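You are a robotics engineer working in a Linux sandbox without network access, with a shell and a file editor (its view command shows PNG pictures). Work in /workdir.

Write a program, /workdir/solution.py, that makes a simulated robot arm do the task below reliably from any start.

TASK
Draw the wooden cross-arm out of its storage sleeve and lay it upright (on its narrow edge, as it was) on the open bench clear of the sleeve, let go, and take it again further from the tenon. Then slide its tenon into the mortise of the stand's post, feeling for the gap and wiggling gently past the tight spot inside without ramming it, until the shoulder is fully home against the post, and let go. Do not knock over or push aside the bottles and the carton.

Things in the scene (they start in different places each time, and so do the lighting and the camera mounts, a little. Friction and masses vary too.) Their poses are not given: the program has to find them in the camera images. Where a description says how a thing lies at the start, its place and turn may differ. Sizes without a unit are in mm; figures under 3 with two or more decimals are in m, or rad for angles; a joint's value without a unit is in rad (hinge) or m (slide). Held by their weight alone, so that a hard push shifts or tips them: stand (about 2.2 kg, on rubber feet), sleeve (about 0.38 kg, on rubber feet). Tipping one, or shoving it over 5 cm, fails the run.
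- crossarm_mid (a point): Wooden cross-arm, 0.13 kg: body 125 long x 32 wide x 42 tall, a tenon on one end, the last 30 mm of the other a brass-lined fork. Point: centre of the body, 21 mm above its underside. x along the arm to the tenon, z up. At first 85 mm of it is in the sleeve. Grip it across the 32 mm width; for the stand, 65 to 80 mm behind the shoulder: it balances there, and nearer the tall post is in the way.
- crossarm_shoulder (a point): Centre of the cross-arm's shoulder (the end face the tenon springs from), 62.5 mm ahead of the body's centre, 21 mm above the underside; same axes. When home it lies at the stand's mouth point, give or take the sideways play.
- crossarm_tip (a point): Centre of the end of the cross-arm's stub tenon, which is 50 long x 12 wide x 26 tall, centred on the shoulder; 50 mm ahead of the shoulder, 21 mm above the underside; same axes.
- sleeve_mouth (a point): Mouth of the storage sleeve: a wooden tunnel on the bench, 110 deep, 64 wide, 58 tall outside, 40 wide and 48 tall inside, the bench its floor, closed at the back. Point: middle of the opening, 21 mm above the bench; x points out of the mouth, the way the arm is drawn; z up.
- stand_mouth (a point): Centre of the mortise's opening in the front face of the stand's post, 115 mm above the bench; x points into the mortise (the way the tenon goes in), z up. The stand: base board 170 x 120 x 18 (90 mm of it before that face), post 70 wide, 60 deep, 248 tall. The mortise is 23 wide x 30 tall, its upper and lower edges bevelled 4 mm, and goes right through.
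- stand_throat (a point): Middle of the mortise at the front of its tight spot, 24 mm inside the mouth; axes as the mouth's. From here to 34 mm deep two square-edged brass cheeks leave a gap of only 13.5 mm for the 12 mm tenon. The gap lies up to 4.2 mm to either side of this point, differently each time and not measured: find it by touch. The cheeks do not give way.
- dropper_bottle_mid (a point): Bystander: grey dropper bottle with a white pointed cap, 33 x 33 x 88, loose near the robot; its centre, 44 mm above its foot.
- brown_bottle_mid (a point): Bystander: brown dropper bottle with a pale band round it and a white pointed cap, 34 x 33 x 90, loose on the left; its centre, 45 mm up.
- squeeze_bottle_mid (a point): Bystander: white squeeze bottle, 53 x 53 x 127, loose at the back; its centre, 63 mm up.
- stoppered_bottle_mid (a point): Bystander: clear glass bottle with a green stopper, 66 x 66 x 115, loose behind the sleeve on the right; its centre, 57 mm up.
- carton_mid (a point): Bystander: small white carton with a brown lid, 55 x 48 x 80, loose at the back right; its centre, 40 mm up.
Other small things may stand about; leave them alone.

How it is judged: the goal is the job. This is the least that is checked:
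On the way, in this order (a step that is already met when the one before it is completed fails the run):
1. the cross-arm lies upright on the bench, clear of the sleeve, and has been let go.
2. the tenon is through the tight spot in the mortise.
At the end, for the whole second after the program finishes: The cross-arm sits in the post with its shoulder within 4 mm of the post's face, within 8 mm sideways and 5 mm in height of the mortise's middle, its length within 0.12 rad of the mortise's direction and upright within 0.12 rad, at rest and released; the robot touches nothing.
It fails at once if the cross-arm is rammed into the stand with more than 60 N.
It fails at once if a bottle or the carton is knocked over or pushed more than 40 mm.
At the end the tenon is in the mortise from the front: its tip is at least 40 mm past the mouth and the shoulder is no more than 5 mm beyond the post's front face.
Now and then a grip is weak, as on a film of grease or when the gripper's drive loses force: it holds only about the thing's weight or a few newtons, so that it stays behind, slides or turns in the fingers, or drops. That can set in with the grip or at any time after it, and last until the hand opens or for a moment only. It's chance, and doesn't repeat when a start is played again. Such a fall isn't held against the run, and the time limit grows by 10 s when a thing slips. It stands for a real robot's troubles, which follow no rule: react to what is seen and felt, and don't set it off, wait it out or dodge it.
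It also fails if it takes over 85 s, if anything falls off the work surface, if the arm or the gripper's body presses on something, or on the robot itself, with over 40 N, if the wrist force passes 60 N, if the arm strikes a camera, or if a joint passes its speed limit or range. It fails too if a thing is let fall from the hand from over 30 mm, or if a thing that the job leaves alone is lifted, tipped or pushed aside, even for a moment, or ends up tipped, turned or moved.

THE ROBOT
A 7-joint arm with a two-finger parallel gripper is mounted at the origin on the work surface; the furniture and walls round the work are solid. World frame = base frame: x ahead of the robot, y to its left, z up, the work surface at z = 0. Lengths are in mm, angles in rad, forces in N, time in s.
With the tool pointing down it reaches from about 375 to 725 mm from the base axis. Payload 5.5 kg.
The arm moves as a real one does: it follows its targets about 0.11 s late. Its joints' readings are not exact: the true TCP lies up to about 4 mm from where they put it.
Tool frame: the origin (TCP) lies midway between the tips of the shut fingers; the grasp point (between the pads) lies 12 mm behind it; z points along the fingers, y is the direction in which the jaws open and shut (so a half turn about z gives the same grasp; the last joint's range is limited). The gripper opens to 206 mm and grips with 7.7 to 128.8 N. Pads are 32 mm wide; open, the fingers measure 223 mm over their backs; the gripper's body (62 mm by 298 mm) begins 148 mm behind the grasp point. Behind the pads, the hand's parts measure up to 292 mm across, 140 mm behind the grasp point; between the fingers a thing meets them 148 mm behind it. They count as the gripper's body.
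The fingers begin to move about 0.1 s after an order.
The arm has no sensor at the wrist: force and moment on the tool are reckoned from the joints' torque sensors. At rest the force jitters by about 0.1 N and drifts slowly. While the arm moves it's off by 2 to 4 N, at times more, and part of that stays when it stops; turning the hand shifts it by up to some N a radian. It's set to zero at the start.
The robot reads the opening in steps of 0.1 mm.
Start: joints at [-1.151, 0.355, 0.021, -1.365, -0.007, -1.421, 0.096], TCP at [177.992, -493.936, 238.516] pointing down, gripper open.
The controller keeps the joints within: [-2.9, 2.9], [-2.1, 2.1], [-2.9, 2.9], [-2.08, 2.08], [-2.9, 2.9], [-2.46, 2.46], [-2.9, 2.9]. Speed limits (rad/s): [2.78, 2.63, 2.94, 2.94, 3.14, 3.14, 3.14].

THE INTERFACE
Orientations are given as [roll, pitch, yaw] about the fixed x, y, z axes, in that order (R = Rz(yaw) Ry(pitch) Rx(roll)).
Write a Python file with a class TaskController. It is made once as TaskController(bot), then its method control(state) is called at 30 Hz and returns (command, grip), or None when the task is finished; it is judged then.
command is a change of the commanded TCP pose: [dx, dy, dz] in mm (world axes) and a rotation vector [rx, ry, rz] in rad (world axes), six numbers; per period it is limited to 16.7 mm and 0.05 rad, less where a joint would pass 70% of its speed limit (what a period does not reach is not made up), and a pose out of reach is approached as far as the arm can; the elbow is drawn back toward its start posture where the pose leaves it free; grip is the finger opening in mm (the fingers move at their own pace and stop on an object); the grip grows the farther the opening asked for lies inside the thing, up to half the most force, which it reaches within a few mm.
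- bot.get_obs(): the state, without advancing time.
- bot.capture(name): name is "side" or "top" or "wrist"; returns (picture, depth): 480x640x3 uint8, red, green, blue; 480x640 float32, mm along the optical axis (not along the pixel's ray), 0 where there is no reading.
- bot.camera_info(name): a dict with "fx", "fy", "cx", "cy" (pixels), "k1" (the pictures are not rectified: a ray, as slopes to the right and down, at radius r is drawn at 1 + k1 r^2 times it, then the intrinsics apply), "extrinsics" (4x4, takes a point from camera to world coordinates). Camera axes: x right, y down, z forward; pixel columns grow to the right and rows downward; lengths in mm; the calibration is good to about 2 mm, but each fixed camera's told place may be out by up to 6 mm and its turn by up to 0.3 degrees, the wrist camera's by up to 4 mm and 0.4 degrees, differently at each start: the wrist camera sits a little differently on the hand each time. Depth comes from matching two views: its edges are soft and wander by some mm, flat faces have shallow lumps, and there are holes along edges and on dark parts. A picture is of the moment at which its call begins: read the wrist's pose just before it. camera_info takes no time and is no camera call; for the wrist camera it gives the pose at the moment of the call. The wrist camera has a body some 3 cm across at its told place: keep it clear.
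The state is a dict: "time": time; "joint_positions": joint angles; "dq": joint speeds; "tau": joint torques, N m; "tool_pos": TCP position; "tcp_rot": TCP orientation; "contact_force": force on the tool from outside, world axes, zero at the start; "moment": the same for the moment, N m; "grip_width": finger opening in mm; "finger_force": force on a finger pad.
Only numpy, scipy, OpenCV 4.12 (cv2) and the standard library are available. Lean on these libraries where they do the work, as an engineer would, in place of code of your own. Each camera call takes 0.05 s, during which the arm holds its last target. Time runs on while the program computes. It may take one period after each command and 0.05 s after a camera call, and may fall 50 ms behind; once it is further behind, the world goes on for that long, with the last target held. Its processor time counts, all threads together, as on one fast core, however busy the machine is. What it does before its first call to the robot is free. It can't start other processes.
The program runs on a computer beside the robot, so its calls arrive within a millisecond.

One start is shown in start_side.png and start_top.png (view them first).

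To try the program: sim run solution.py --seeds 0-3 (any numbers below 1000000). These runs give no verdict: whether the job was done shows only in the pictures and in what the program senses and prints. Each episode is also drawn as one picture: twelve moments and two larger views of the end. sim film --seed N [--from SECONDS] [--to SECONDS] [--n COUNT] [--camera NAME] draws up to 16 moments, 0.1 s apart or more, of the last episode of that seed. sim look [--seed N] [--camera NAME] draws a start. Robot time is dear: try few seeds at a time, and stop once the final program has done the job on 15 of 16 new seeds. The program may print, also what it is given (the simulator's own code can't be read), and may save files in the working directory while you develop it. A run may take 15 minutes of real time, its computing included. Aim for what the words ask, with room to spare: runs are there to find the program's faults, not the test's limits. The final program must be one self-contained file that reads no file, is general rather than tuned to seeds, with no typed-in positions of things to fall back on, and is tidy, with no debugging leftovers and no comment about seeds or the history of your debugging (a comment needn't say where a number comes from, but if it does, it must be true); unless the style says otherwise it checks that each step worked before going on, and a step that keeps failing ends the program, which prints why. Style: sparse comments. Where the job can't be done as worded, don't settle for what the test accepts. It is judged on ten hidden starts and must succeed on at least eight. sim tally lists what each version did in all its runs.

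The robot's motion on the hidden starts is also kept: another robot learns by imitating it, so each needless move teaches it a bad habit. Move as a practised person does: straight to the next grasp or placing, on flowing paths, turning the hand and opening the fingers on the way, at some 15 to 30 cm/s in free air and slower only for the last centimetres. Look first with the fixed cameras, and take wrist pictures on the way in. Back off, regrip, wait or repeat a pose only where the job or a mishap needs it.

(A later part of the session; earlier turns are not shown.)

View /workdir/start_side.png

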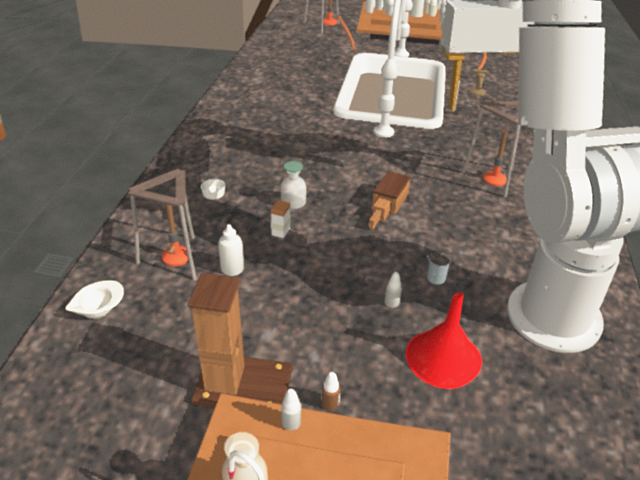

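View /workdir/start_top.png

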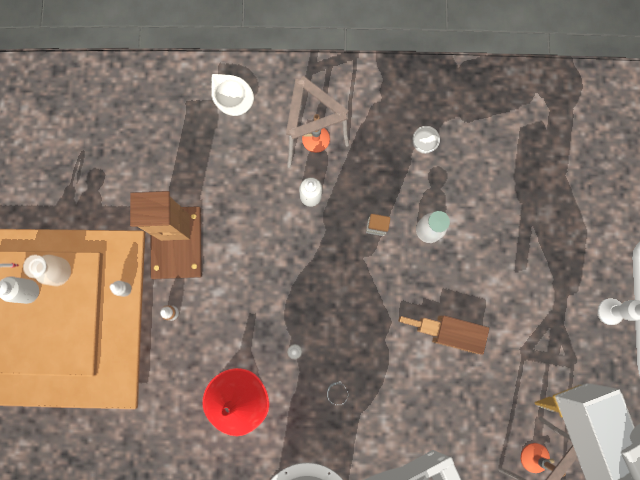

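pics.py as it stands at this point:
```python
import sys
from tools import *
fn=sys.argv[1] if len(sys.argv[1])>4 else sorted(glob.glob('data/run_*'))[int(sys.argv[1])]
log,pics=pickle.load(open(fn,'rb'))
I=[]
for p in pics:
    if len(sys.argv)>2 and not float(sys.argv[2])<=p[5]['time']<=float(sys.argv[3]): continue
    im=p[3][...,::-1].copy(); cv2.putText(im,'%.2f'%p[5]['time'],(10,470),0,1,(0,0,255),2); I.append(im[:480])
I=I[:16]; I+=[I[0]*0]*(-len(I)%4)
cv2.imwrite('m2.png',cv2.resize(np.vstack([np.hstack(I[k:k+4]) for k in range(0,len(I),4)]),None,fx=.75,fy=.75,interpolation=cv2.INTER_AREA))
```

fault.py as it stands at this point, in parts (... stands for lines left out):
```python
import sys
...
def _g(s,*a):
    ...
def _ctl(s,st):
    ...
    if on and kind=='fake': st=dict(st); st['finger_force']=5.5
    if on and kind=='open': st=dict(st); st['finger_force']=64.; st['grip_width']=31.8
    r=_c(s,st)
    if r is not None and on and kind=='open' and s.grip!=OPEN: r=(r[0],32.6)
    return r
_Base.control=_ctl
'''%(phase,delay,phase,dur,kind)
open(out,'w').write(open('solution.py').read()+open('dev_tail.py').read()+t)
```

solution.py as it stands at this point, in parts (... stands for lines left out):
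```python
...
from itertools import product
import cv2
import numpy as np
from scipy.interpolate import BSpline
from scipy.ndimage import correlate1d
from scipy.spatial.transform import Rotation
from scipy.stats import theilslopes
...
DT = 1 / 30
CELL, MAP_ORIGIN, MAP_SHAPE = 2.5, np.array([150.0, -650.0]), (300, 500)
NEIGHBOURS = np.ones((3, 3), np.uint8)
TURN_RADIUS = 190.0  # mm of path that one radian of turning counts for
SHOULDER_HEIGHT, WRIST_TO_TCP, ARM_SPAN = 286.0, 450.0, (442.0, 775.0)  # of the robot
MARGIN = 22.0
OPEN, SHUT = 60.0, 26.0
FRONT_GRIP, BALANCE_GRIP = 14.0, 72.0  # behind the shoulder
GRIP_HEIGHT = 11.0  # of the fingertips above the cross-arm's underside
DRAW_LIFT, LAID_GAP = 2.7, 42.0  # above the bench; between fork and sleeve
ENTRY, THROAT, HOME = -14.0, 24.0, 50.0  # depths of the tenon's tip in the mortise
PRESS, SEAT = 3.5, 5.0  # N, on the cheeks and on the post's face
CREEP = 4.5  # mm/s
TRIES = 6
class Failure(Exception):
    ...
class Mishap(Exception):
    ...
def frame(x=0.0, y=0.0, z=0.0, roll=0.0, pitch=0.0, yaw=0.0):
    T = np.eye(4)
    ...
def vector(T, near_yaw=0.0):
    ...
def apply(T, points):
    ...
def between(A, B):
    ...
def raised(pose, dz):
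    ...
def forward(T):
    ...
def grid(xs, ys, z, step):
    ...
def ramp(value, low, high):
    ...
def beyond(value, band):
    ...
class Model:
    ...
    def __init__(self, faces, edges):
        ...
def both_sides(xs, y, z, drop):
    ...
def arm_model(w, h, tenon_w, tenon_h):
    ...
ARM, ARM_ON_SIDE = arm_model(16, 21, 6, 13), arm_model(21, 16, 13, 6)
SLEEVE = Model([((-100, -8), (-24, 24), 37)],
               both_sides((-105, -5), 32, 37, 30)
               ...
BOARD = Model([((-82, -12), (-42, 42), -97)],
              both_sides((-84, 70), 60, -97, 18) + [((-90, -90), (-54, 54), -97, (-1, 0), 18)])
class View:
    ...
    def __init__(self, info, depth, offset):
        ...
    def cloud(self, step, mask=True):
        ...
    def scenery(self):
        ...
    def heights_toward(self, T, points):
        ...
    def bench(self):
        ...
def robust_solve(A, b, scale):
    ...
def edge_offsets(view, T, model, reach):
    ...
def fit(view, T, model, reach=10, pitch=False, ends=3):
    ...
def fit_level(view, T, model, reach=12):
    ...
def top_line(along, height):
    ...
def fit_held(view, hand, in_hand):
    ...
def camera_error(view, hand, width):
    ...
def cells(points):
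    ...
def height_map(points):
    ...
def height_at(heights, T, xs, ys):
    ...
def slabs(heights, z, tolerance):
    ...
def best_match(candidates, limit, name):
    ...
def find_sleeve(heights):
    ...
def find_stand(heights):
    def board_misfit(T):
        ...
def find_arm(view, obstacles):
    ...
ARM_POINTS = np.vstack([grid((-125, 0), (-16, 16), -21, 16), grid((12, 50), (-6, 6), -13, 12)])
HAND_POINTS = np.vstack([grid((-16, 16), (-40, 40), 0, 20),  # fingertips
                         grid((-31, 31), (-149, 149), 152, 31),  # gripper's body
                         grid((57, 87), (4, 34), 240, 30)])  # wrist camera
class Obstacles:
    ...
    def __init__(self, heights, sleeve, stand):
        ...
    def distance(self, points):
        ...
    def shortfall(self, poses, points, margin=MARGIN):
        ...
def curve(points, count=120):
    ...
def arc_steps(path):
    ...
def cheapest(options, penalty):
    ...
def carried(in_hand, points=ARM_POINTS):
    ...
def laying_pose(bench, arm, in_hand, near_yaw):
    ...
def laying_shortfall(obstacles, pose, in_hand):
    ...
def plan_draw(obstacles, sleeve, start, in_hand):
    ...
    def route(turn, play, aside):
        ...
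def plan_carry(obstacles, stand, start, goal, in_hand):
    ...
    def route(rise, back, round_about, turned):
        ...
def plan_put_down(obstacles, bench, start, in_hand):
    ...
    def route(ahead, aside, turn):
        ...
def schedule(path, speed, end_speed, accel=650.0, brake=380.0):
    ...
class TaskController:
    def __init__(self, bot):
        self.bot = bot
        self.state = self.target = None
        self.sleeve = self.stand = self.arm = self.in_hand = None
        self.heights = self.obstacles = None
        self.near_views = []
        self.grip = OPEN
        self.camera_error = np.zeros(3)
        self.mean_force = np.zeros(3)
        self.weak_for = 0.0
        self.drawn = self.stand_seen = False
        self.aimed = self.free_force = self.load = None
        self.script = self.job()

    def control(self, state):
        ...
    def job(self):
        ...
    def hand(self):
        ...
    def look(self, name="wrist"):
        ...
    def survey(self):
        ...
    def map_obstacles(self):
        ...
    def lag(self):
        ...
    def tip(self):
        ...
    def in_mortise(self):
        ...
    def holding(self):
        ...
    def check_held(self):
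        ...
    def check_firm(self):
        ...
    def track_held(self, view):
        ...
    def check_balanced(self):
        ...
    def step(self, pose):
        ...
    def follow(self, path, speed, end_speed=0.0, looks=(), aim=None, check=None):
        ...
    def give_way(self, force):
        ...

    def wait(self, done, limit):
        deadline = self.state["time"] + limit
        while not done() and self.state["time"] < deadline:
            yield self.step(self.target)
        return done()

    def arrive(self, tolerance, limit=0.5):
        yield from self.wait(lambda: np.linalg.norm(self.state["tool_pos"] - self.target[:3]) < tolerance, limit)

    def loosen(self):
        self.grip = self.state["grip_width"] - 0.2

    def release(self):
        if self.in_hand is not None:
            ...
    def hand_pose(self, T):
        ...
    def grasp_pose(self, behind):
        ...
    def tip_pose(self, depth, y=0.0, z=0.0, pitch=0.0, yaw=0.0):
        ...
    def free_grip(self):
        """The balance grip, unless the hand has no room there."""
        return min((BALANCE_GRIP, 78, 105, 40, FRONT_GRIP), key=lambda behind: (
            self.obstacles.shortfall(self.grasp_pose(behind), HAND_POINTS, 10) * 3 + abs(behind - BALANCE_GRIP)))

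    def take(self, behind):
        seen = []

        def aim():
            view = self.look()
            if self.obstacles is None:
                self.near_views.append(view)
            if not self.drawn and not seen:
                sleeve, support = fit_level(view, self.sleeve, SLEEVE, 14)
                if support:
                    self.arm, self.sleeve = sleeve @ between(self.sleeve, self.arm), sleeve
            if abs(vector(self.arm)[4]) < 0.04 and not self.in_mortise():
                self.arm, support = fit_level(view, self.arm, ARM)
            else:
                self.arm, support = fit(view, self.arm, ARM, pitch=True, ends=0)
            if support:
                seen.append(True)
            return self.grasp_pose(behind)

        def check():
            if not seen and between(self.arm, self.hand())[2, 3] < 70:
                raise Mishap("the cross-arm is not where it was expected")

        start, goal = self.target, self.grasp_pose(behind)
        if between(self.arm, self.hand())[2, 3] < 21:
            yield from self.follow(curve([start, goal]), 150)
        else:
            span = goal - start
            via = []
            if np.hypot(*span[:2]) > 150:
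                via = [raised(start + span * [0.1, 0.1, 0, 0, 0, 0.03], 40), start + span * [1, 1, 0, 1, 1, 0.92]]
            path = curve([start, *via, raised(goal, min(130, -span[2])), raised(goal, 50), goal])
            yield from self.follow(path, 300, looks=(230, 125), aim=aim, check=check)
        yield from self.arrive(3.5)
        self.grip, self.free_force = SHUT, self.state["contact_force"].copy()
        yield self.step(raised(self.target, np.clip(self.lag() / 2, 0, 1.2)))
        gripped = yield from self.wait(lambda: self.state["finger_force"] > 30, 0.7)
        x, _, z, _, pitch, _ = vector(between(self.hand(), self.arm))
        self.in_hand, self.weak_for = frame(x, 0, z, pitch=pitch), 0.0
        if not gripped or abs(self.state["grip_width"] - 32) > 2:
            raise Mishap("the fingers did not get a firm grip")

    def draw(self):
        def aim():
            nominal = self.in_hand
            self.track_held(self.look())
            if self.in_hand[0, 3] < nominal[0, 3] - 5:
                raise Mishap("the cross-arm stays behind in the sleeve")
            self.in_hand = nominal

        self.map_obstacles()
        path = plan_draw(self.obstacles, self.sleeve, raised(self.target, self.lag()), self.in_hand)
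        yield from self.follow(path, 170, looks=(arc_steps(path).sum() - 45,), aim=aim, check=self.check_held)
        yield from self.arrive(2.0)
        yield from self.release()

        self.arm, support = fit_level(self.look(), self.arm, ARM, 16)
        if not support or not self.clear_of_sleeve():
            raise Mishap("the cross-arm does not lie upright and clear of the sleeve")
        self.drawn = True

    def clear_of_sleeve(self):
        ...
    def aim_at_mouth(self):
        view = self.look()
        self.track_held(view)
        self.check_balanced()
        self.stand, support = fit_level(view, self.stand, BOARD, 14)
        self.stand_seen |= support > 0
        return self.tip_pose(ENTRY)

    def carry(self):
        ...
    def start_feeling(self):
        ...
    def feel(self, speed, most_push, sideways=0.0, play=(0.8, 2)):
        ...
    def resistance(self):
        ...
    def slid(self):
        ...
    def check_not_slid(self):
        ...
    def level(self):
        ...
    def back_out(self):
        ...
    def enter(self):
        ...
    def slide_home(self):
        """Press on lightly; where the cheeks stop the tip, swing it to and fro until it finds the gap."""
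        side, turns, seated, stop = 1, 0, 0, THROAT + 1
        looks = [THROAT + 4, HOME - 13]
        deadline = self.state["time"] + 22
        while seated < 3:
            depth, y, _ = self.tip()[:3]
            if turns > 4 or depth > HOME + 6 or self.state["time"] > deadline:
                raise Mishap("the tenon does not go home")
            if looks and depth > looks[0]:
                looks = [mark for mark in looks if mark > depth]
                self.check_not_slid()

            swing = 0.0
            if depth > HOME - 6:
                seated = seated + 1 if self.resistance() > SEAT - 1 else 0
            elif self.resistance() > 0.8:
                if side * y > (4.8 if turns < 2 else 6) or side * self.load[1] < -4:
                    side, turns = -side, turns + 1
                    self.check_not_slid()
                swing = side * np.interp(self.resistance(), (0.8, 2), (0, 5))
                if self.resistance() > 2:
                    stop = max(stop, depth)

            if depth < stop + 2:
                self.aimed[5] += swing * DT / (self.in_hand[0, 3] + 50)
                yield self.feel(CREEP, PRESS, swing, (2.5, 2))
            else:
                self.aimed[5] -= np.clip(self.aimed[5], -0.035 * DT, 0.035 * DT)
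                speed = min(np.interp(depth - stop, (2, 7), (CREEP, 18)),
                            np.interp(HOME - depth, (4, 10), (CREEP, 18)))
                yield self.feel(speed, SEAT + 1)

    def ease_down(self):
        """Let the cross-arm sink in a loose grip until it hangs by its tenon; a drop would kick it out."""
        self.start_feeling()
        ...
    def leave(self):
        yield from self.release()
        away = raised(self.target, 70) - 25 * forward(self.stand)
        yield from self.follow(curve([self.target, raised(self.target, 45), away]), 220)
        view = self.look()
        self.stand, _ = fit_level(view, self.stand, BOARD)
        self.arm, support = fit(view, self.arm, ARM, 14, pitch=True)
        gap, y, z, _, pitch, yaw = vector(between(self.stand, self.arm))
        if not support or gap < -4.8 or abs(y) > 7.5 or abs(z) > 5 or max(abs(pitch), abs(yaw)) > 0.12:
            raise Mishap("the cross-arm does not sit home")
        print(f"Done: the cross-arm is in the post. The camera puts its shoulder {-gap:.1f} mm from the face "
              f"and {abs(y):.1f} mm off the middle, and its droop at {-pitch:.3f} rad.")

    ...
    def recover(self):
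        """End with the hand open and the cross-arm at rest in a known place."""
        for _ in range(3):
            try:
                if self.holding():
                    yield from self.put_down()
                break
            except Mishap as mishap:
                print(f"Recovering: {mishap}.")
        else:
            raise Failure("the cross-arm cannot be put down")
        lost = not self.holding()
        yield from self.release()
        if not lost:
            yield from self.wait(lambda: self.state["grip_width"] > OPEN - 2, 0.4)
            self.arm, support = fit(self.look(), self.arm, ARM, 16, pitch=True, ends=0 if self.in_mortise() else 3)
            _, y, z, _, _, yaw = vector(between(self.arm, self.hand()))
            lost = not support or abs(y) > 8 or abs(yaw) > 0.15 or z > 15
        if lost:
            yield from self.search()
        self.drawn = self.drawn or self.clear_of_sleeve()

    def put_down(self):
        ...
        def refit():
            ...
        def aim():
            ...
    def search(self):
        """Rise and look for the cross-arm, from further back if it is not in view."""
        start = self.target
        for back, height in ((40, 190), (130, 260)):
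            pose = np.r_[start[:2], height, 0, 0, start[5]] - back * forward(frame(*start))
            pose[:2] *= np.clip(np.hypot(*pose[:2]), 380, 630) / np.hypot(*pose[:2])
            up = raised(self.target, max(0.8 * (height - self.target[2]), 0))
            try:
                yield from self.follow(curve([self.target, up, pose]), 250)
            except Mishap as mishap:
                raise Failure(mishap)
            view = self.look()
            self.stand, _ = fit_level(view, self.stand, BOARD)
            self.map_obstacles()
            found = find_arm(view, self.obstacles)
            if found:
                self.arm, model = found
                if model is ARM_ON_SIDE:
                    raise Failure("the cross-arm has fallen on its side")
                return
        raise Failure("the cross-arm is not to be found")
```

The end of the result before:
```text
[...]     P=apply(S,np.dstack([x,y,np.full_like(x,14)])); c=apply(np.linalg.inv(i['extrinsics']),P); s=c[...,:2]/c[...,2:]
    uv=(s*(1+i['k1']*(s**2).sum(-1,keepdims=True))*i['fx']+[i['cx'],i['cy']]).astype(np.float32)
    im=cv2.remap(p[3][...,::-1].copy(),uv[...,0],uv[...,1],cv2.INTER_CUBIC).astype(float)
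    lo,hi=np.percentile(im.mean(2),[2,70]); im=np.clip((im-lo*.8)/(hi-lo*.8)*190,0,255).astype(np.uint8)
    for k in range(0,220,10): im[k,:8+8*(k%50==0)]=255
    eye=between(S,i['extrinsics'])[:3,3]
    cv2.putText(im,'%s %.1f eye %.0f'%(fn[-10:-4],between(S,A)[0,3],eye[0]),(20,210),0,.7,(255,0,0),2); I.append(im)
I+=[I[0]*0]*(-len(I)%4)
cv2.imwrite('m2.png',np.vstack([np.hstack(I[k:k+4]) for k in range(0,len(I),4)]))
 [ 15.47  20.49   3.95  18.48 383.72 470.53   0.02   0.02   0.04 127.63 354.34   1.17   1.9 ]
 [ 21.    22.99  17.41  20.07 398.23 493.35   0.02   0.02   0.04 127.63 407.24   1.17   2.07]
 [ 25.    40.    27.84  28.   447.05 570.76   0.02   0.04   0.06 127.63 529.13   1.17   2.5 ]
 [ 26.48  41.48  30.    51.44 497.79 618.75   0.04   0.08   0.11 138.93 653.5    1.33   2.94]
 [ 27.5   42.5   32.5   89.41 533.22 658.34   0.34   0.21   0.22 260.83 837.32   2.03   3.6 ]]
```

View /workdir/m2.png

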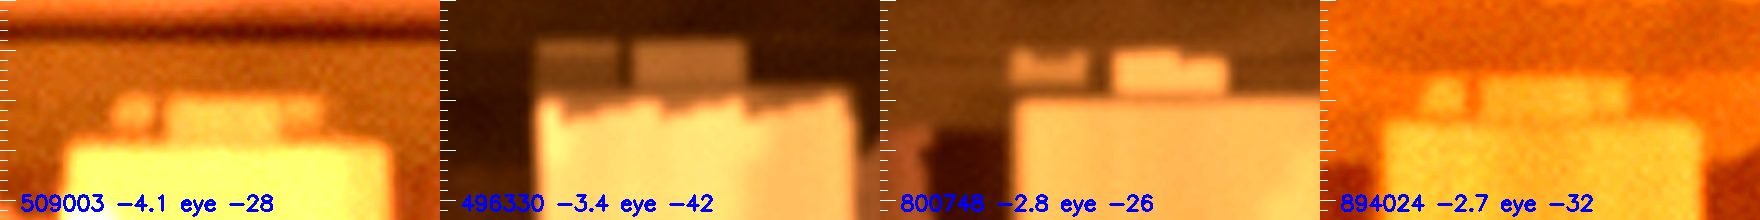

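```bash
cd /workdir && python3 - <<'E'
s=open('solution.py').read()
def rep(a,b):
    global s
    assert s.count(a)==1,(a,s.count(a))
    s=s.replace(a,b)
rep('''    def arrive(self, tolerance, limit=0.5):
        yield from self.wait(lambda: np.linalg.norm(self.state["tool_pos"] - self.target[:3]) < tolerance, limit)
''','''    def arrive(self, tolerance):
        yield from self.wait(lambda: np.linalg.norm(self.state["tool_pos"] - self.target[:3]) < tolerance, 0.5)
''')
rep('''        return min((BALANCE_GRIP, 78, 105, 40, FRONT_GRIP), key=lambda behind: (
            self.obstacles.shortfall(self.grasp_pose(behind), HAND_POINTS, 10) * 3 + abs(behind - BALANCE_GRIP)))
''','''        return min((BALANCE_GRIP, 78, 105, 40, FRONT_GRIP), key=lambda behind: (
            abs(behind - BALANCE_GRIP)
            + 3 * self.obstacles.shortfall(self.grasp_pose(behind), HAND_POINTS, 10)))
''')
rep('''                via = [raised(start + span * [0.1, 0.1, 0, 0, 0, 0.03], 40), start + span * [1, 1, 0, 1, 1, 0.92]]
''','''                via = [raised(start + span * [0.1, 0.1, 0, 0, 0, 0.03], 40),
                       start + span * [1, 1, 0, 1, 1, 0.92]]
''')
rep('''            self.arm, support = fit(self.look(), self.arm, ARM, 16, pitch=True, ends=0 if self.in_mortise() else 3)
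''','''            ends = 0 if self.in_mortise() else 3
            self.arm, support = fit(self.look(), self.arm, ARM, 16, pitch=True, ends=ends)
''')
open('solution.py','w').write(s)
E
grep -n "self.arrive(" solution.py; sim run solution.py --seeds 2001-2004 | tee v1.txt; sim tally | tail -2
```

```text
721:        yield from self.arrive(3.5)
741:        yield from self.arrive(2.0)
840:            yield from self.arrive(1.5)
956:        yield from self.arrive(2.0)
seed 2001: ran (23.3 s, 0.82 s of it while the program computed)
  peaks (forces smoothed over 0.04 s; joint_speed as a share of its limit): {'wrist_N': 8.79, 'joint_speed': 0.51}
  printed:
    Done: the cross-arm is in the post. The camera puts its shoulder 3.1 mm from the face and 4.1 mm off the middle, and its droop at 0.096 rad.
seed 2002: ran (23.16 s, 0.61 s of it while the program computed)
  peaks (forces smoothed over 0.04 s; joint_speed as a share of its limit): {'wrist_N': 7.74, 'joint_speed': 0.41}
  printed:
    Done: the cross-arm is in the post. The camera puts its shoulder 3.7 mm from the face and 3.9 mm off the middle, and its droop at 0.098 rad.
seed 2003: ran (19.1 s, 0.47 s of it while the program computed)
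  peaks (forces smoothed over 0.04 s; joint_speed as a share of its limit): {'wrist_N': 11.48, 'joint_speed': 0.56}
  printed:
    Done: the cross-arm is in the post. The camera puts its shoulder 3.6 mm from the face and 0.2 mm off the middle, and its droop at 0.104 rad.
seed 2004: ran (19.32 s, 0.15 s of it while the program computed)
  peaks (forces smoothed over 0.04 s; joint_speed as a share of its limit): {'wrist_N': 6.86, 'joint_speed': 0.51}
  printed:
    Done: the cross-arm is in the post. The camera puts its shoulder 2.6 mm from the face and 2.2 mm off the middle, and its droop at 0.099 rad.
seed 2001 drawn, picture: /workdir/pics/film_41_2001.png
seed 2002 drawn, picture: /workdir/pics/film_41_2002.png
seed 2003 drawn, picture: /workdir/pics/film_41_2003.png
seed 2004 drawn, picture: /workdir/pics/film_41_2004.png
4 run
version 21, fe.py: 1 runs, on seeds 14; peak wrist force 19 N, highest fall 0 mm, largest shift of a thing to be left alone 0 mm
version 22, solution.py as it stands: 4 runs, on seeds 2001-2004; peak wrist force 12 N, highest fall 0 mm, largest shift of a thing to be left alone 0 mm
```

View /workdir/pics/film_41_2001.png

```bash
cd /workdir && cat > ends.py <<'E'
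import sys,cv2,numpy as np
I=[]
for f in sys.argv[1:]:
    im=cv2.imread(f)[675:]; cv2.putText(im,f[-8:-4],(10,440),0,1,(0,255,255),2); I.append(im)
I+=[I[0]*0]*(len(I)%2)
cv2.imwrite('m2.png',cv2.resize(np.vstack([np.hstack(I[k:k+2]) for k in range(0,len(I),2)]),None,fx=.83,fy=.83,interpolation=cv2.INTER_AREA))
E
python3 ends.py pics/film_41_200*.png
```

View /workdir/m2.png

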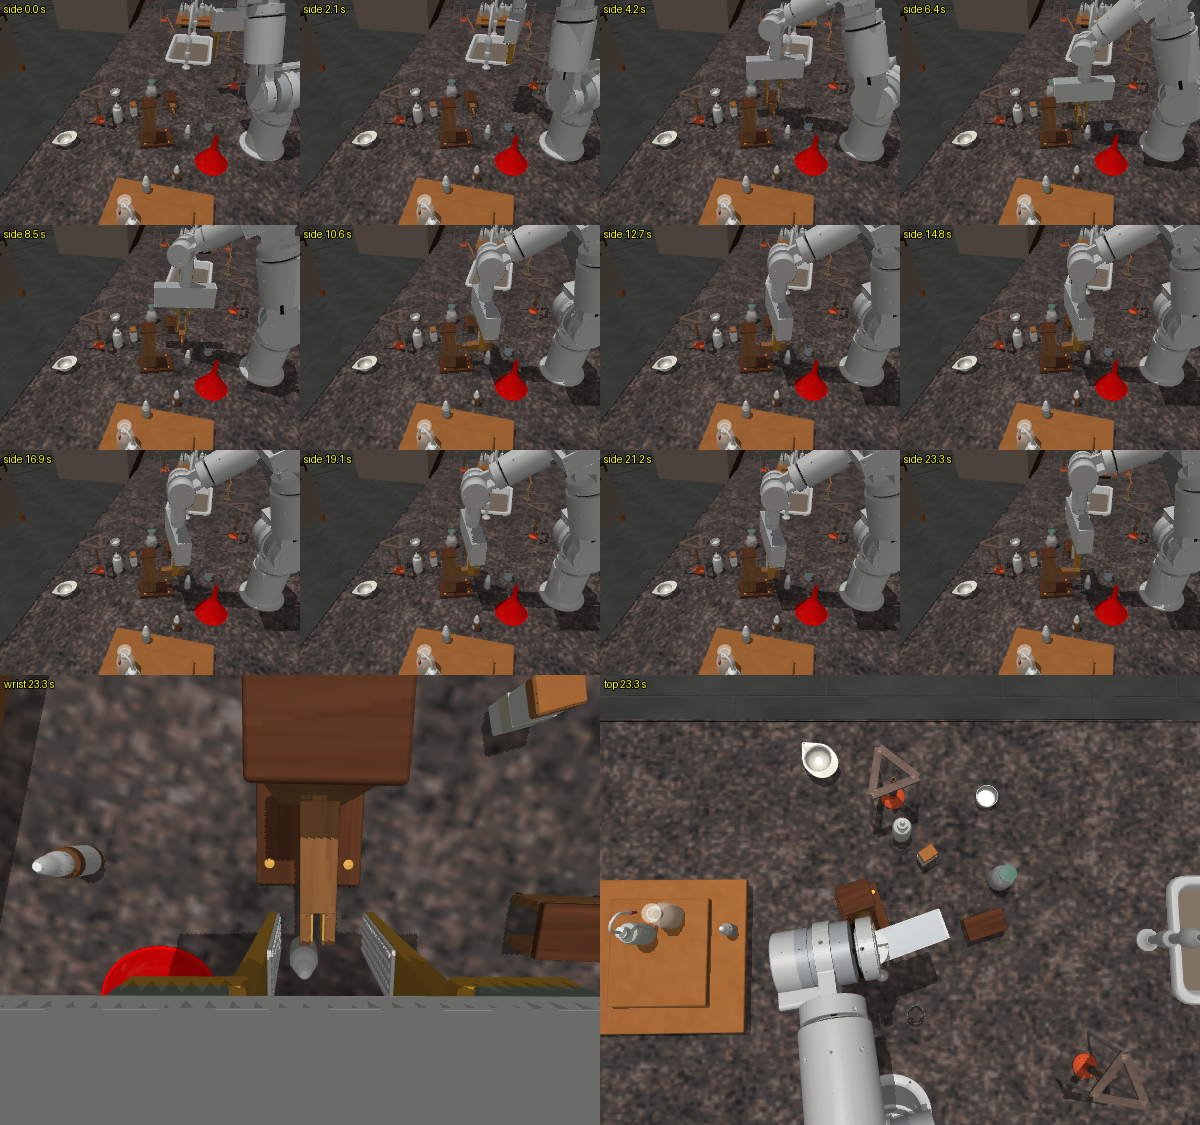

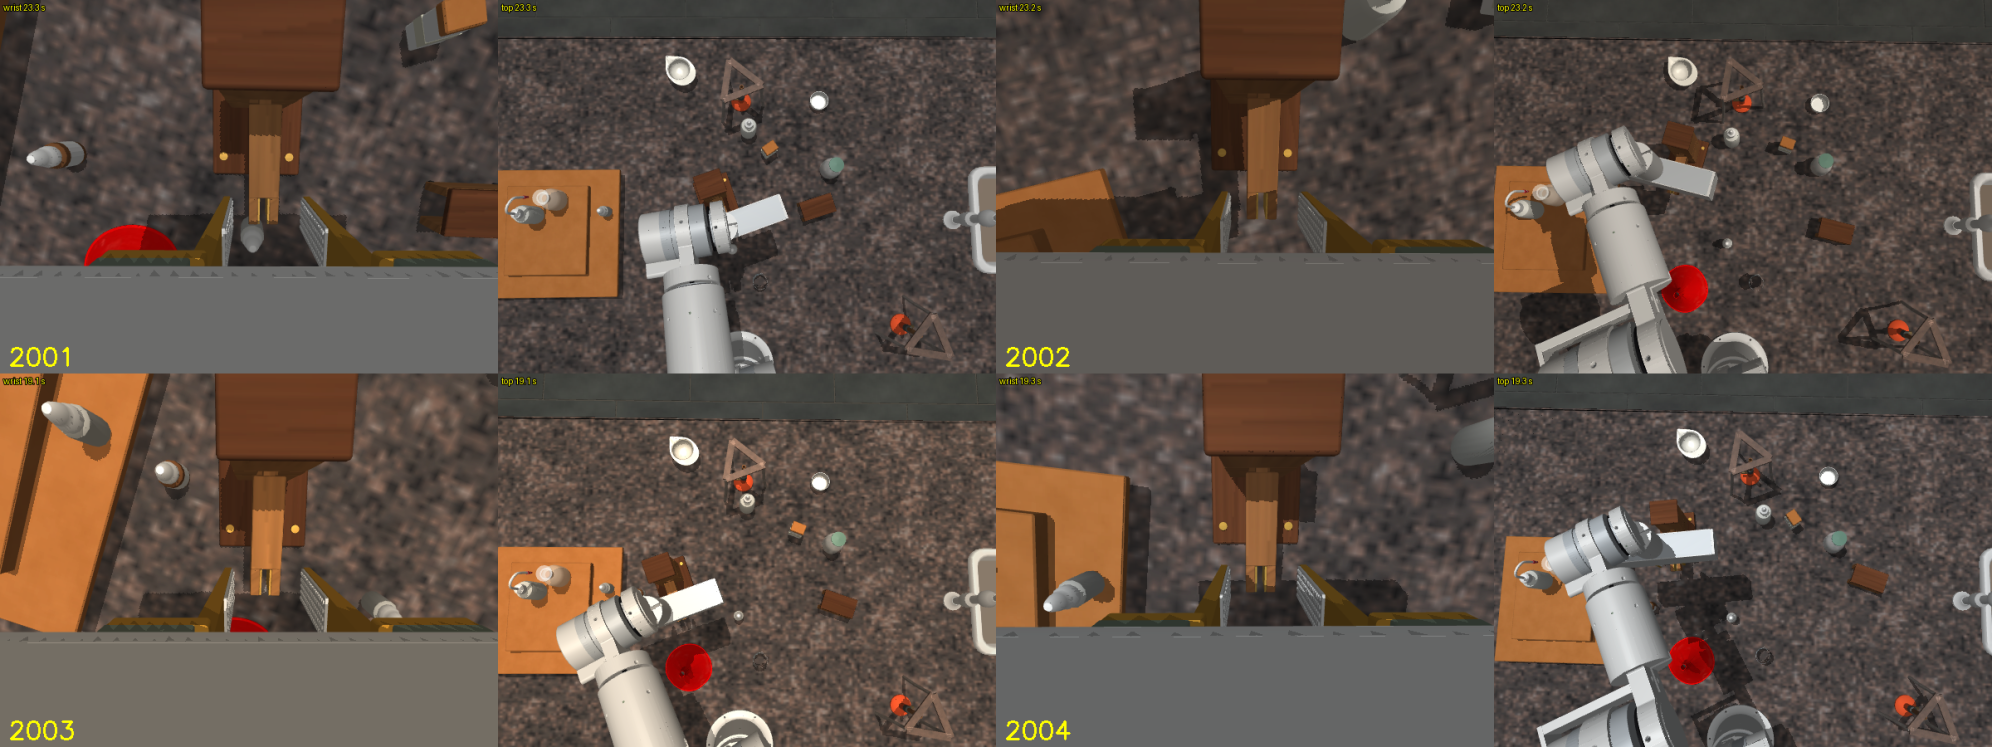

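```bash
cd /workdir && cat > prof.py <<'E'
import sys,pickle,time
import numpy as np
from solution import *
for fn in sys.argv[1:]:
    log,pics=pickle.load(open(fn,'rb'))
    T=time.process_time
    p=pics[0]; t=T(); top=View(p[2],p[4].astype(np.float32),0); h=height_map(apply(np.linalg.inv(top.bench()),top.cloud(1))); a=T()-t
    t=T(); sl,st=find_sleeve(h),find_stand(h); b=T()-t
    t=T()
    for p in pics[2:4]:
        v=View(p[2],p[4].astype(np.float32),0); near=height_map(apply(np.linalg.inv(v.bench()),v.scenery())); h=np.where(near<0,h,near)
    c=T()-t; t=T(); ob=Obstacles(h,sl,st); d=T()-t
    ih=frame(14,0,10); start=vector(sl@frame(26,0,-10)); t=T(); path=plan_draw(ob,sl,start,ih); e=T()-t
    ih2=frame(72,0,10); s2=vector(frame(*path[-1])@frame(-58),start[5]); g=vector(st@frame(-14-122,0,-10)); t=T(); plan_carry(ob,st,s2,g,ih2); f=T()-t
    print(np.round([a,b,c,d,e,f],3), path[-1][5]-path[0][5])
E
python3 prof.py data/run_1799220509003.pkl data/run_1799220496330.pkl data/run_1799220894024.pkl
```

```bash
cd /workdir && sim film --seed 2001 --from 0 --to 11 --n 16 --camera top
```

```text
[0.496 0.032 0.16  0.156 0.019 0.082] 0.0
[0.173 0.031 0.142 0.17  0.018 0.035] 0.0
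[0.163 0.03  0.132 0.186 0.187 0.109] -0.799999445451288
```

```text
picture: /workdir/pics/part_5_2001.png
```

View /workdir/pics/part_5_2001.png

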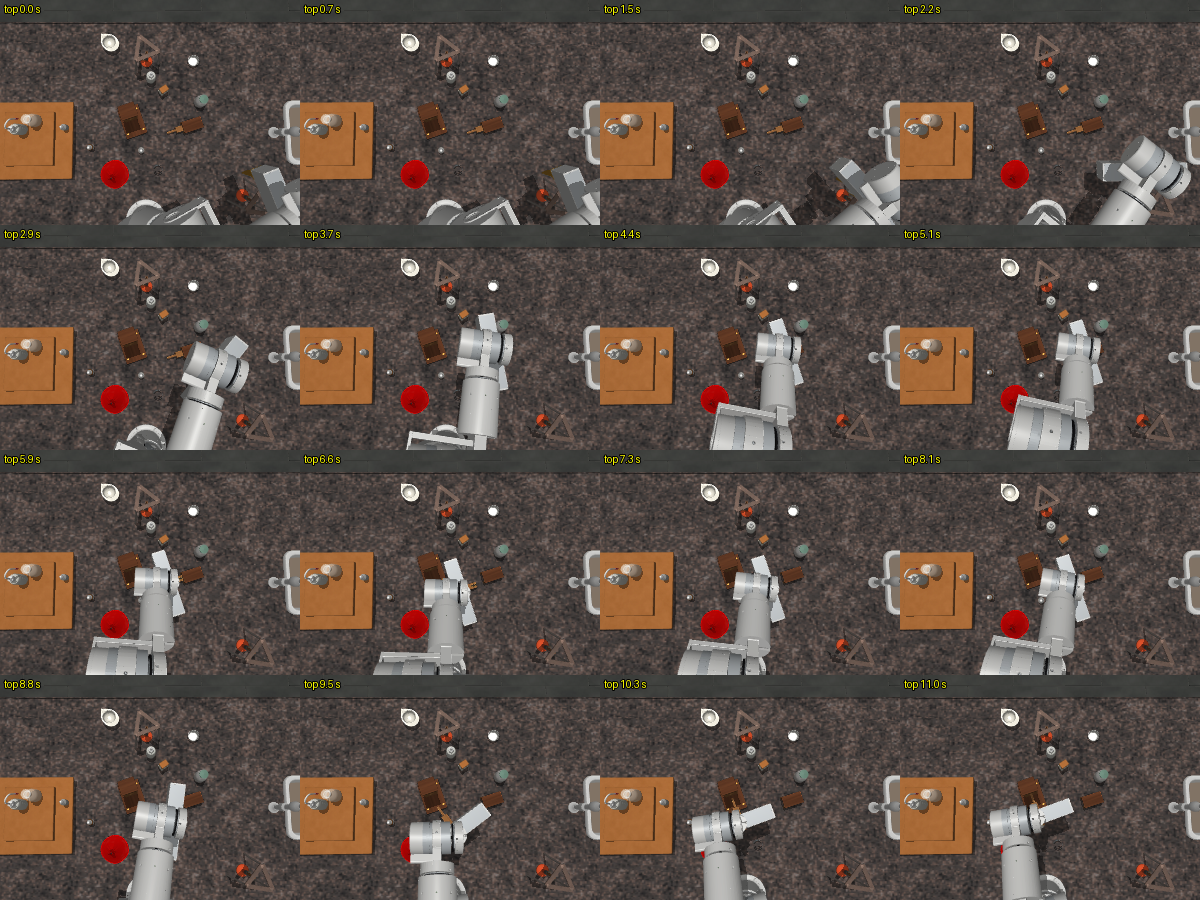

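```bash
cd /workdir && sim run solution.py --seeds 2005-2008 | tee v2.txt; sim tally | tail -1; python3 ends.py $(grep -o '/workdir/pics/film\S*' v2.txt)
```

View /workdir/m2.png

```text
seed 2005: ran (19.99 s, 0.79 s of it while the program computed)
  peaks (forces smoothed over 0.04 s; joint_speed as a share of its limit): {'wrist_N': 7.8, 'joint_speed': 0.4}
  printed:
    Done: the cross-arm is in the post. The camera puts its shoulder 4.8 mm from the face and 0.1 mm off the middle, and its droop at 0.100 rad.
seed 2006: ran (20.26 s, 0.62 s of it while the program computed)
  peaks (forces smoothed over 0.04 s; joint_speed as a share of its limit): {'wrist_N': 8.09, 'joint_speed': 0.46}
  printed:
    Done: the cross-arm is in the post. The camera puts its shoulder 3.4 mm from the face and 2.3 mm off the middle, and its droop at 0.099 rad.
seed 2007: ran (19.93 s, 0.37 s of it while the program computed)
  peaks (forces smoothed over 0.04 s; joint_speed as a share of its limit): {'wrist_N': 10.75, 'joint_speed': 0.48}
  printed:
    Done: the cross-arm is in the post. The camera puts its shoulder 2.1 mm from the face and 3.1 mm off the middle, and its droop at 0.099 rad.
seed 2008: ran (22.83 s, 0.68 s of it while the program computed)
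  peaks (forces smoothed over 0.04 s; joint_speed as a share of its limit): {'wrist_N': 8.71, 'joint_speed': 0.46}
  printed:
    Done: the cross-arm is in the post. The camera puts its shoulder 3.4 mm from the face and 2.2 mm off the middle, and its droop at 0.097 rad.
seed 2005 drawn, picture: /workdir/pics/film_45_2005.png
seed 2006 drawn, picture: /workdir/pics/film_45_2006.png
seed 2007 drawn, picture: /workdir/pics/film_45_2007.png
seed 2008 drawn, picture: /workdir/pics/film_45_2008.png
4 run
version 22, solution.py as it stands: 8 runs, on seeds 2001-2008; peak wrist force 12 N, highest fall 0 mm, largest shift of a thing to be left alone 0 mm
```

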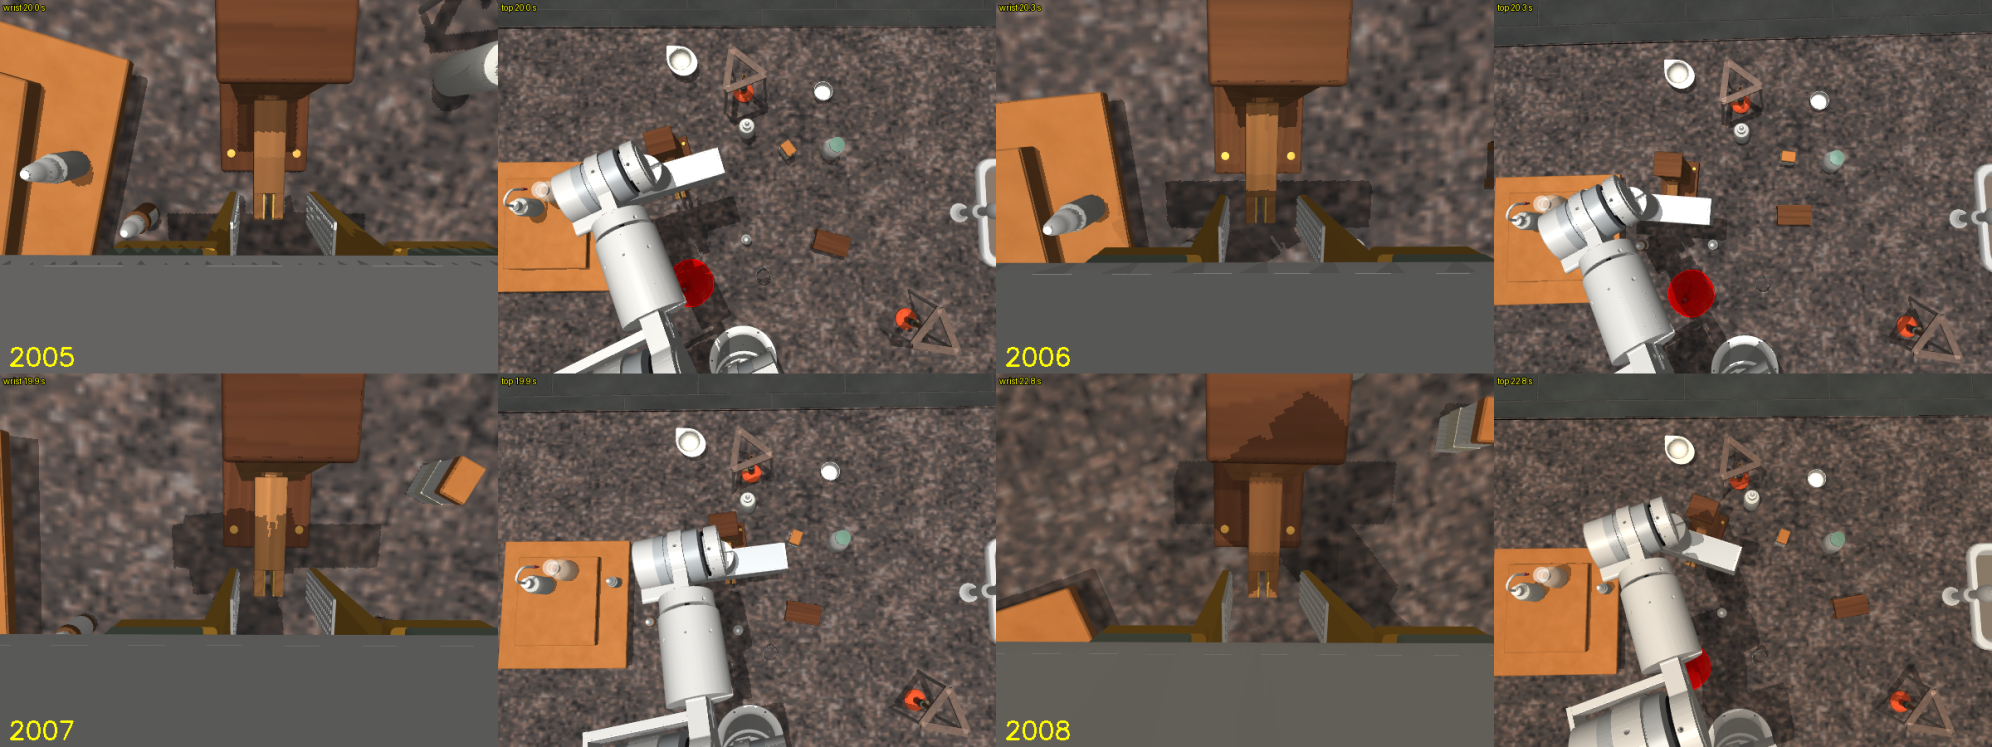

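```bash
cd /workdir && cat > zoom.py <<'E'
import sys,cv2,numpy as np
I=[]
for f in sys.argv[1:]:
    im=cv2.imread(f)[675+100:675+150,285:360]
    im=cv2.resize(im,None,fx=6,fy=6,interpolation=cv2.INTER_CUBIC).astype(float)
    lo,hi=np.percentile(im.mean(2),[2,90]); im=np.clip((im-lo*.8)/(hi-lo*.8)*170,0,255).astype(np.uint8)
    for k in range(0,300,6): im[k,:5+6*(k%30==0)]=255
    cv2.putText(im,f[-8:-4],(20,290),0,1,(255,0,0),2); I.append(im)
I+=[I[0]*0]*(-len(I)%4)
cv2.imwrite('m2.png',np.vstack([np.hstack(I[k:k+4]) for k in range(0,len(I),4)]))
E
python3 zoom.py pics/film_41_200*.png pics/film_45_200*.png
```

View /workdir/m2.png

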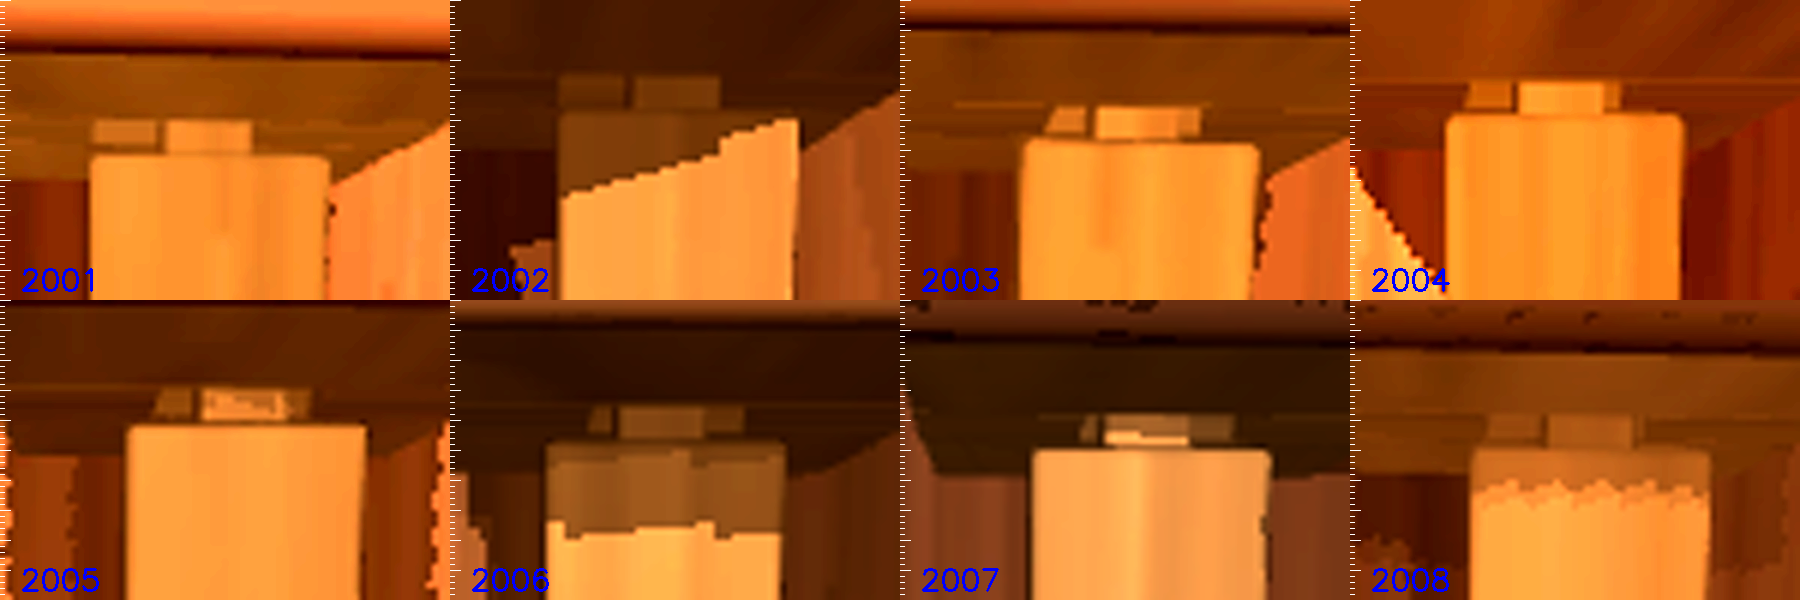

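```bash
cd /workdir && cat > gap.py <<'E'
import sys,pickle,glob
import numpy as np
from solution import *
import solution
np.set_printoptions(precision=2,suppress=True,linewidth=200)
R=[]
for fn in sorted(glob.glob('data/run_*')):
    try: log,pics=pickle.load(open(fn,'rb'))
    except Exception as e: continue
    if len(log[-1])<7: continue
    H=lambda st:frame(*st['tool_pos'],*st['tcp_rot'])@frame(roll=np.pi)
    k=[i for i in range(1,len(log)) if log[i-1][2]==SHUT and 30<log[i][2]<34]
    if not k: continue
    k=k[-1]-1; S0=log[k][3]; seat=vector(between(S0,H(log[k][0])@log[k][4]))
    if abs(seat[0])>6 or abs(seat[1])>8: continue
    S,A=log[-1][3],log[-1][5]
    a=between(S,A)[0,3]; b=between(S0,A)[0,3]
    # colour edges
    p=pics[-1]; i=p[2]; v=View(i,p[4].astype(np.float32),0)
    print(fn[-10:-4],'seat %.2f abs %.2f oldstand %.2f diff %.2f'%(seat[0],a,b,b-seat[0])); R.append((seat[0],a,b,b-seat[0]))
R=np.array(R); print(R.mean(0),R.std(0))
E
python3 gap.py
```

```text
158766 seat -0.37 abs -2.86 oldstand -3.20 diff -2.83
158943 seat -1.14 abs -3.26 oldstand -3.67 diff -2.53
258897 seat -1.26 abs -3.20 oldstand -2.77 diff -1.52
411694 seat -1.44 abs -3.57 oldstand -3.78 diff -2.33
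474883 seat -0.31 abs -3.76 oldstand -2.67 diff -2.36
678994 seat -0.91 abs -3.50 oldstand -2.79 diff -1.88
681544 seat -1.17 abs -3.65 oldstand -3.89 diff -2.72
681750 seat -0.66 abs -3.09 oldstand -3.22 diff -2.55
688776 seat -0.63 abs -3.95 oldstand -3.24 diff -2.60
984464 seat -0.99 abs -2.69 oldstand -3.27 diff -2.28
003619 seat -0.96 abs -3.83 oldstand -3.23 diff -2.28
496330 seat -1.15 abs -3.40 oldstand -4.03 diff -2.88
509003 seat -1.16 abs -4.08 oldstand -4.44 diff -3.28
800748 seat -1.47 abs -2.78 oldstand -3.37 diff -1.90
894024 seat -2.05 abs -2.70 oldstand -3.32 diff -1.26
[-1.05 -3.36 -3.39 -2.35] [0.43 0.45 0.47 0.51]
```

```bash
cd /workdir && python3 - <<'E'
s=open('solution.py').read()
def rep(a,b):
    global s
    assert s.count(a)==1,(a,s.count(a))
    s=s.replace(a,b)
rep('''        self.aimed = self.free_force = self.load = None
''','''        self.aimed = self.free_force = self.load = self.face = None
''')
rep('''                yield self.feel(speed, SEAT + 1)

''','''                yield self.feel(speed, SEAT + 1)
        # Touch places the post's face better than the camera does.
        self.face = self.stand @ frame(np.clip(self.tip()[0] - HOME, -2, 0))

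''')
rep('''        view = self.look()
        self.stand, _ = fit_level(view, self.stand, BOARD)
        self.arm, support = fit(view, self.arm, ARM, 14, pitch=True)
        gap, y, z, _, pitch, yaw = vector(between(self.stand, self.arm))
        if not support or gap < -4.8 or''','''        self.arm, support = fit(self.look(), self.arm, ARM, 14, pitch=True)
        gap, y, z, _, pitch, yaw = vector(between(self.face, self.arm))
        if not support or gap < -3.7 or''')
rep('''The camera puts its shoulder {-gap:.1f} mm from the face "
              f"and {abs(y):.1f} mm off the middle, and its droop at {-pitch:.3f} rad.")''','''Its shoulder measures {-gap:.1f} mm from the face "
              f"and {abs(y):.1f} mm off the middle; it droops {-pitch:.3f} rad.")''')
rep('''        gripped = yield from self.wait(''','''        if self.obstacles is None:
            self.map_obstacles()
        gripped = yield from self.wait(''')
rep('''        self.map_obstacles()
        path = plan_draw(''','''        path = plan_draw(''')
open('solution.py','w').write(s)
E
sed -i "s/print(fn\[-10:-4\],'seat/print(vector(between(S0,A))[[1,2,4,5]],fn[-10:-4],'seat/" gap.py; python3 gap.py; sed -n 686,752p solution.py
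```

```text
[ 0.01 -2.43 -0.1   0.  ] 158766 seat -0.37 abs -2.86 oldstand -3.20 diff -2.83
[-1.02 -2.93 -0.1   0.01] 158943 seat -1.14 abs -3.26 oldstand -3.67 diff -2.53
[-4.6  -3.1  -0.1   0.01] 258897 seat -1.26 abs -3.20 oldstand -2.77 diff -1.52
[-1.78 -2.78 -0.09  0.01] 411694 seat -1.44 abs -3.57 oldstand -3.78 diff -2.33
[-3.58 -2.98 -0.1  -0.  ] 474883 seat -0.31 abs -3.76 oldstand -2.67 diff -2.36
[ 2.29 -2.2  -0.1   0.01] 678994 seat -0.91 abs -3.50 oldstand -2.79 diff -1.88
[-0.21 -2.53 -0.1   0.01] 681544 seat -1.17 abs -3.65 oldstand -3.89 diff -2.72
[ 3.06 -2.56 -0.1   0.01] 681750 seat -0.66 abs -3.09 oldstand -3.22 diff -2.55
[ 3.17 -2.8  -0.1  -0.  ] 688776 seat -0.63 abs -3.95 oldstand -3.24 diff -2.60
[ 1.87 -2.56 -0.09  0.03] 984464 seat -0.99 abs -2.69 oldstand -3.27 diff -2.28
[-4.42 -3.26 -0.1   0.01] 003619 seat -0.96 abs -3.83 oldstand -3.23 diff -2.28
[-3.45 -2.57 -0.1  -0.  ] 496330 seat -1.15 abs -3.40 oldstand -4.03 diff -2.88
[ 1.87 -1.84 -0.1   0.01] 509003 seat -1.16 abs -4.08 oldstand -4.44 diff -3.28
[-3.54 -2.63 -0.09  0.02] 800748 seat -1.47 abs -2.78 oldstand -3.37 diff -1.90
[ 0.74 -2.74 -0.1  -0.  ] 894024 seat -2.05 abs -2.70 oldstand -3.32 diff -1.26
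[-1.05 -3.36 -3.39 -2.35] [0.43 0.45 0.47 0.51]

    def take(self, behind):
        seen = []

        def aim():
            view = self.look()
            if self.obstacles is None:
                self.near_views.append(view)
            if not self.drawn and not seen:
                sleeve, support = fit_level(view, self.sleeve, SLEEVE, 14)
                if support:
                    self.arm, self.sleeve = sleeve @ between(self.sleeve, self.arm), sleeve
            if abs(vector(self.arm)[4]) < 0.04 and not self.in_mortise():
                self.arm, support = fit_level(view, self.arm, ARM)
            else:
                self.arm, support = fit(view, self.arm, ARM, pitch=True, ends=0)
            if support:
                seen.append(True)
            return self.grasp_pose(behind)

        def check():
            if not seen and between(self.arm, self.hand())[2, 3] < 70:
                raise Mishap("the cross-arm is not where it was expected")

        start, goal = self.target, self.grasp_pose(behind)
        if between(self.arm, self.hand())[2, 3] < 21:
            yield from self.follow(curve([start, goal]), 150)
        else:
            span = goal - start
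            via = []
            if np.hypot(*span[:2]) > 150:
                via = [raised(start + span * [0.1, 0.1, 0, 0, 0, 0.03], 40),
                       start + span * [1, 1, 0, 1, 1, 0.92]]
            path = curve([start, *via, raised(goal, min(130, -span[2])), raised(goal, 50), goal])
            yield from self.follow(path, 300, looks=(230, 125), aim=aim, check=check)
        yield from self.arrive(3.5)
        self.grip, self.free_force = SHUT, self.state["contact_force"].copy()
        yield self.step(raised(self.target, np.clip(self.lag() / 2, 0, 1.2)))
        if self.obstacles is None:
            self.map_obstacles()
        gripped = yield from self.wait(lambda: self.state["finger_force"] > 30, 0.7)
        x, _, z, _, pitch, _ = vector(between(self.hand(), self.arm))
        self.in_hand, self.weak_for = frame(x, 0, z, pitch=pitch), 0.0
        if not gripped or abs(self.state["grip_width"] - 32) > 2:
            raise Mishap("the fingers did not get a firm grip")

    def draw(self):
        def aim():
            nominal = self.in_hand
            self.track_held(self.look())
            if self.in_hand[0, 3] < nominal[0, 3] - 5:
                raise Mishap("the cross-arm stays behind in the sleeve")
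            self.in_hand = nominal

        path = plan_draw(self.obstacles, self.sleeve, raised(self.target, self.lag()), self.in_hand)
        yield from self.follow(path, 170, looks=(arc_steps(path).sum() - 45,), aim=aim, check=self.check_held)
        yield from self.arrive(2.0)
        yield from self.release()

        self.arm, support = fit_level(self.look(), self.arm, ARM, 16)
        if not support or not self.clear_of_sleeve():
            raise Mishap("the cross-arm does not lie upright and clear of the sleeve")
        self.drawn = True

    def clear_of_sleeve(self):
        x, y, _ = apply(between(self.sleeve, self.arm), ARM_POINTS).T
        return np.hypot(beyond(x + 55, 55), beyond(y, 32)).min() > 20
```

```bash
cd /workdir && python3 - <<'E'
t=open('solution.py').read()+open('dev_tail.py').read()+'''
_l=_Base.leave
_F={'n':0}
def _leave(s):
    _F['n']+=1
    if _F['n']==1: s.face=s.face@frame(4)
    return (yield from _l(s))
_Base.leave=_leave
'''
open('fe.py','w').write(t)
E
sim run fe.py --seeds 15 | tee out2.txt
```

```text
seed 15: ran (36.47 s, 0.52 s of it while the program computed)
  peaks (forces smoothed over 0.04 s; joint_speed as a share of its limit): {'wrist_N': 22.97, 'joint_speed': 0.75}
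  printed:
      > take (14.0,) t=0.30 ih None tip [ -41.94 -324.2   -94.      0.      1.57]
            peak 4.9
      > draw () t=4.08 ih [14.39 10.82  0.  ] tip [ -53.14 -326.59  -91.55    0.      1.59]
            peak 2.9
      > take (72.0,) t=5.57 ih None tip [ -59.37 -199.73  -91.06    0.      1.64]
            peak 3.0
      > carry () t=6.62 ih [74.24 12.32  0.01] tip [ -58.16 -199.65  -91.06    0.      1.64]
            peak 4.0
      > enter () t=9.48 ih [73.75 12.13  0.  ] tip [-18.77  -0.76   2.21  -0.     0.  ]
            peak 1.6
      > slide_home () t=11.27 ih [73.75 12.13  0.  ] tip [19.52 -0.32  0.54 -0.    0.  ]
    Recovering: the tenon does not go home.
      > recover () t=17.03 ih [73.75 12.13  0.  ] tip [56.05 -0.17  0.54 -0.   -0.  ]
      > put_down () t=17.03 ih [73.75 12.13  0.  ] tip [56.05 -0.17  0.54 -0.   -0.  ]
      > ease_down () t=17.03 ih [73.84 11.93 -0.  ] tip [56.15 -0.67  0.56 -0.01 -0.  ]
            peak 6.7
            peak 0.0
            peak 6.6
      > take (72.0,) t=18.28 ih None tip [55.93  0.78  4.57 -0.1   0.01]
            peak 3.5
      > level () t=19.23 ih [72.37 10.73 -0.  ] tip [55.94  0.42  4.58 -0.1   0.01]
            peak 17.3
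      > enter () t=20.45 ih [62.28  9.48  0.02] tip [49.66 -0.21 -0.66  0.01 -0.01]
            peak 0.0
      > slide_home () t=20.45 ih [62.28  9.48  0.02] tip [49.66 -0.21 -0.66  0.01 -0.01]
            peak 3.4
      > ease_down () t=21.92 ih [62.28  9.48  0.02] tip [50.02  0.24 -0.2   0.02 -0.  ]
            peak 4.3
      > leave () t=22.88 ih [62.28 14.85 -0.09] tip [48.97  0.9   2.   -0.09  0.02]
    Recovering: the cross-arm does not sit home.
      > recover () t=23.88 ih None tip [47.79  1.57  3.5  -0.1   0.02]
      > search () t=23.88 ih None tip [47.79  1.57  3.5  -0.1   0.02]
            peak 6.1
            peak 0.0
      > take (72.0,) t=24.60 ih None tip [-174.23   -3.36  -20.46    0.1    -3.12]
            peak 2.6
      > carry () t=27.99 ih [72.67  1.37  0.1 ] tip [-171.37   -6.18  -20.98    0.12   -3.11]
    Recovering: the cross-arm sits badly in the fingers.
      > recover () t=30.27 ih [80.95 26.46 -0.25] tip [-167.94  -38.86   50.48   -0.21   -0.98]
      > put_down () t=30.27 ih [80.95 26.46 -0.25] tip [-167.94  -38.86   50.48   -0.21   -0.98]
            peak 14.5
      > search () t=32.49 ih None tip [-216.96  -61.03  -10.36   -0.06   -0.88]
    Stopped: the cross-arm is not to be found.
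    /workdir/data/run_1799221480023.pkl end 35.025
seed 15 drawn, picture: /workdir/pics/film_46_15.png
1 run
```

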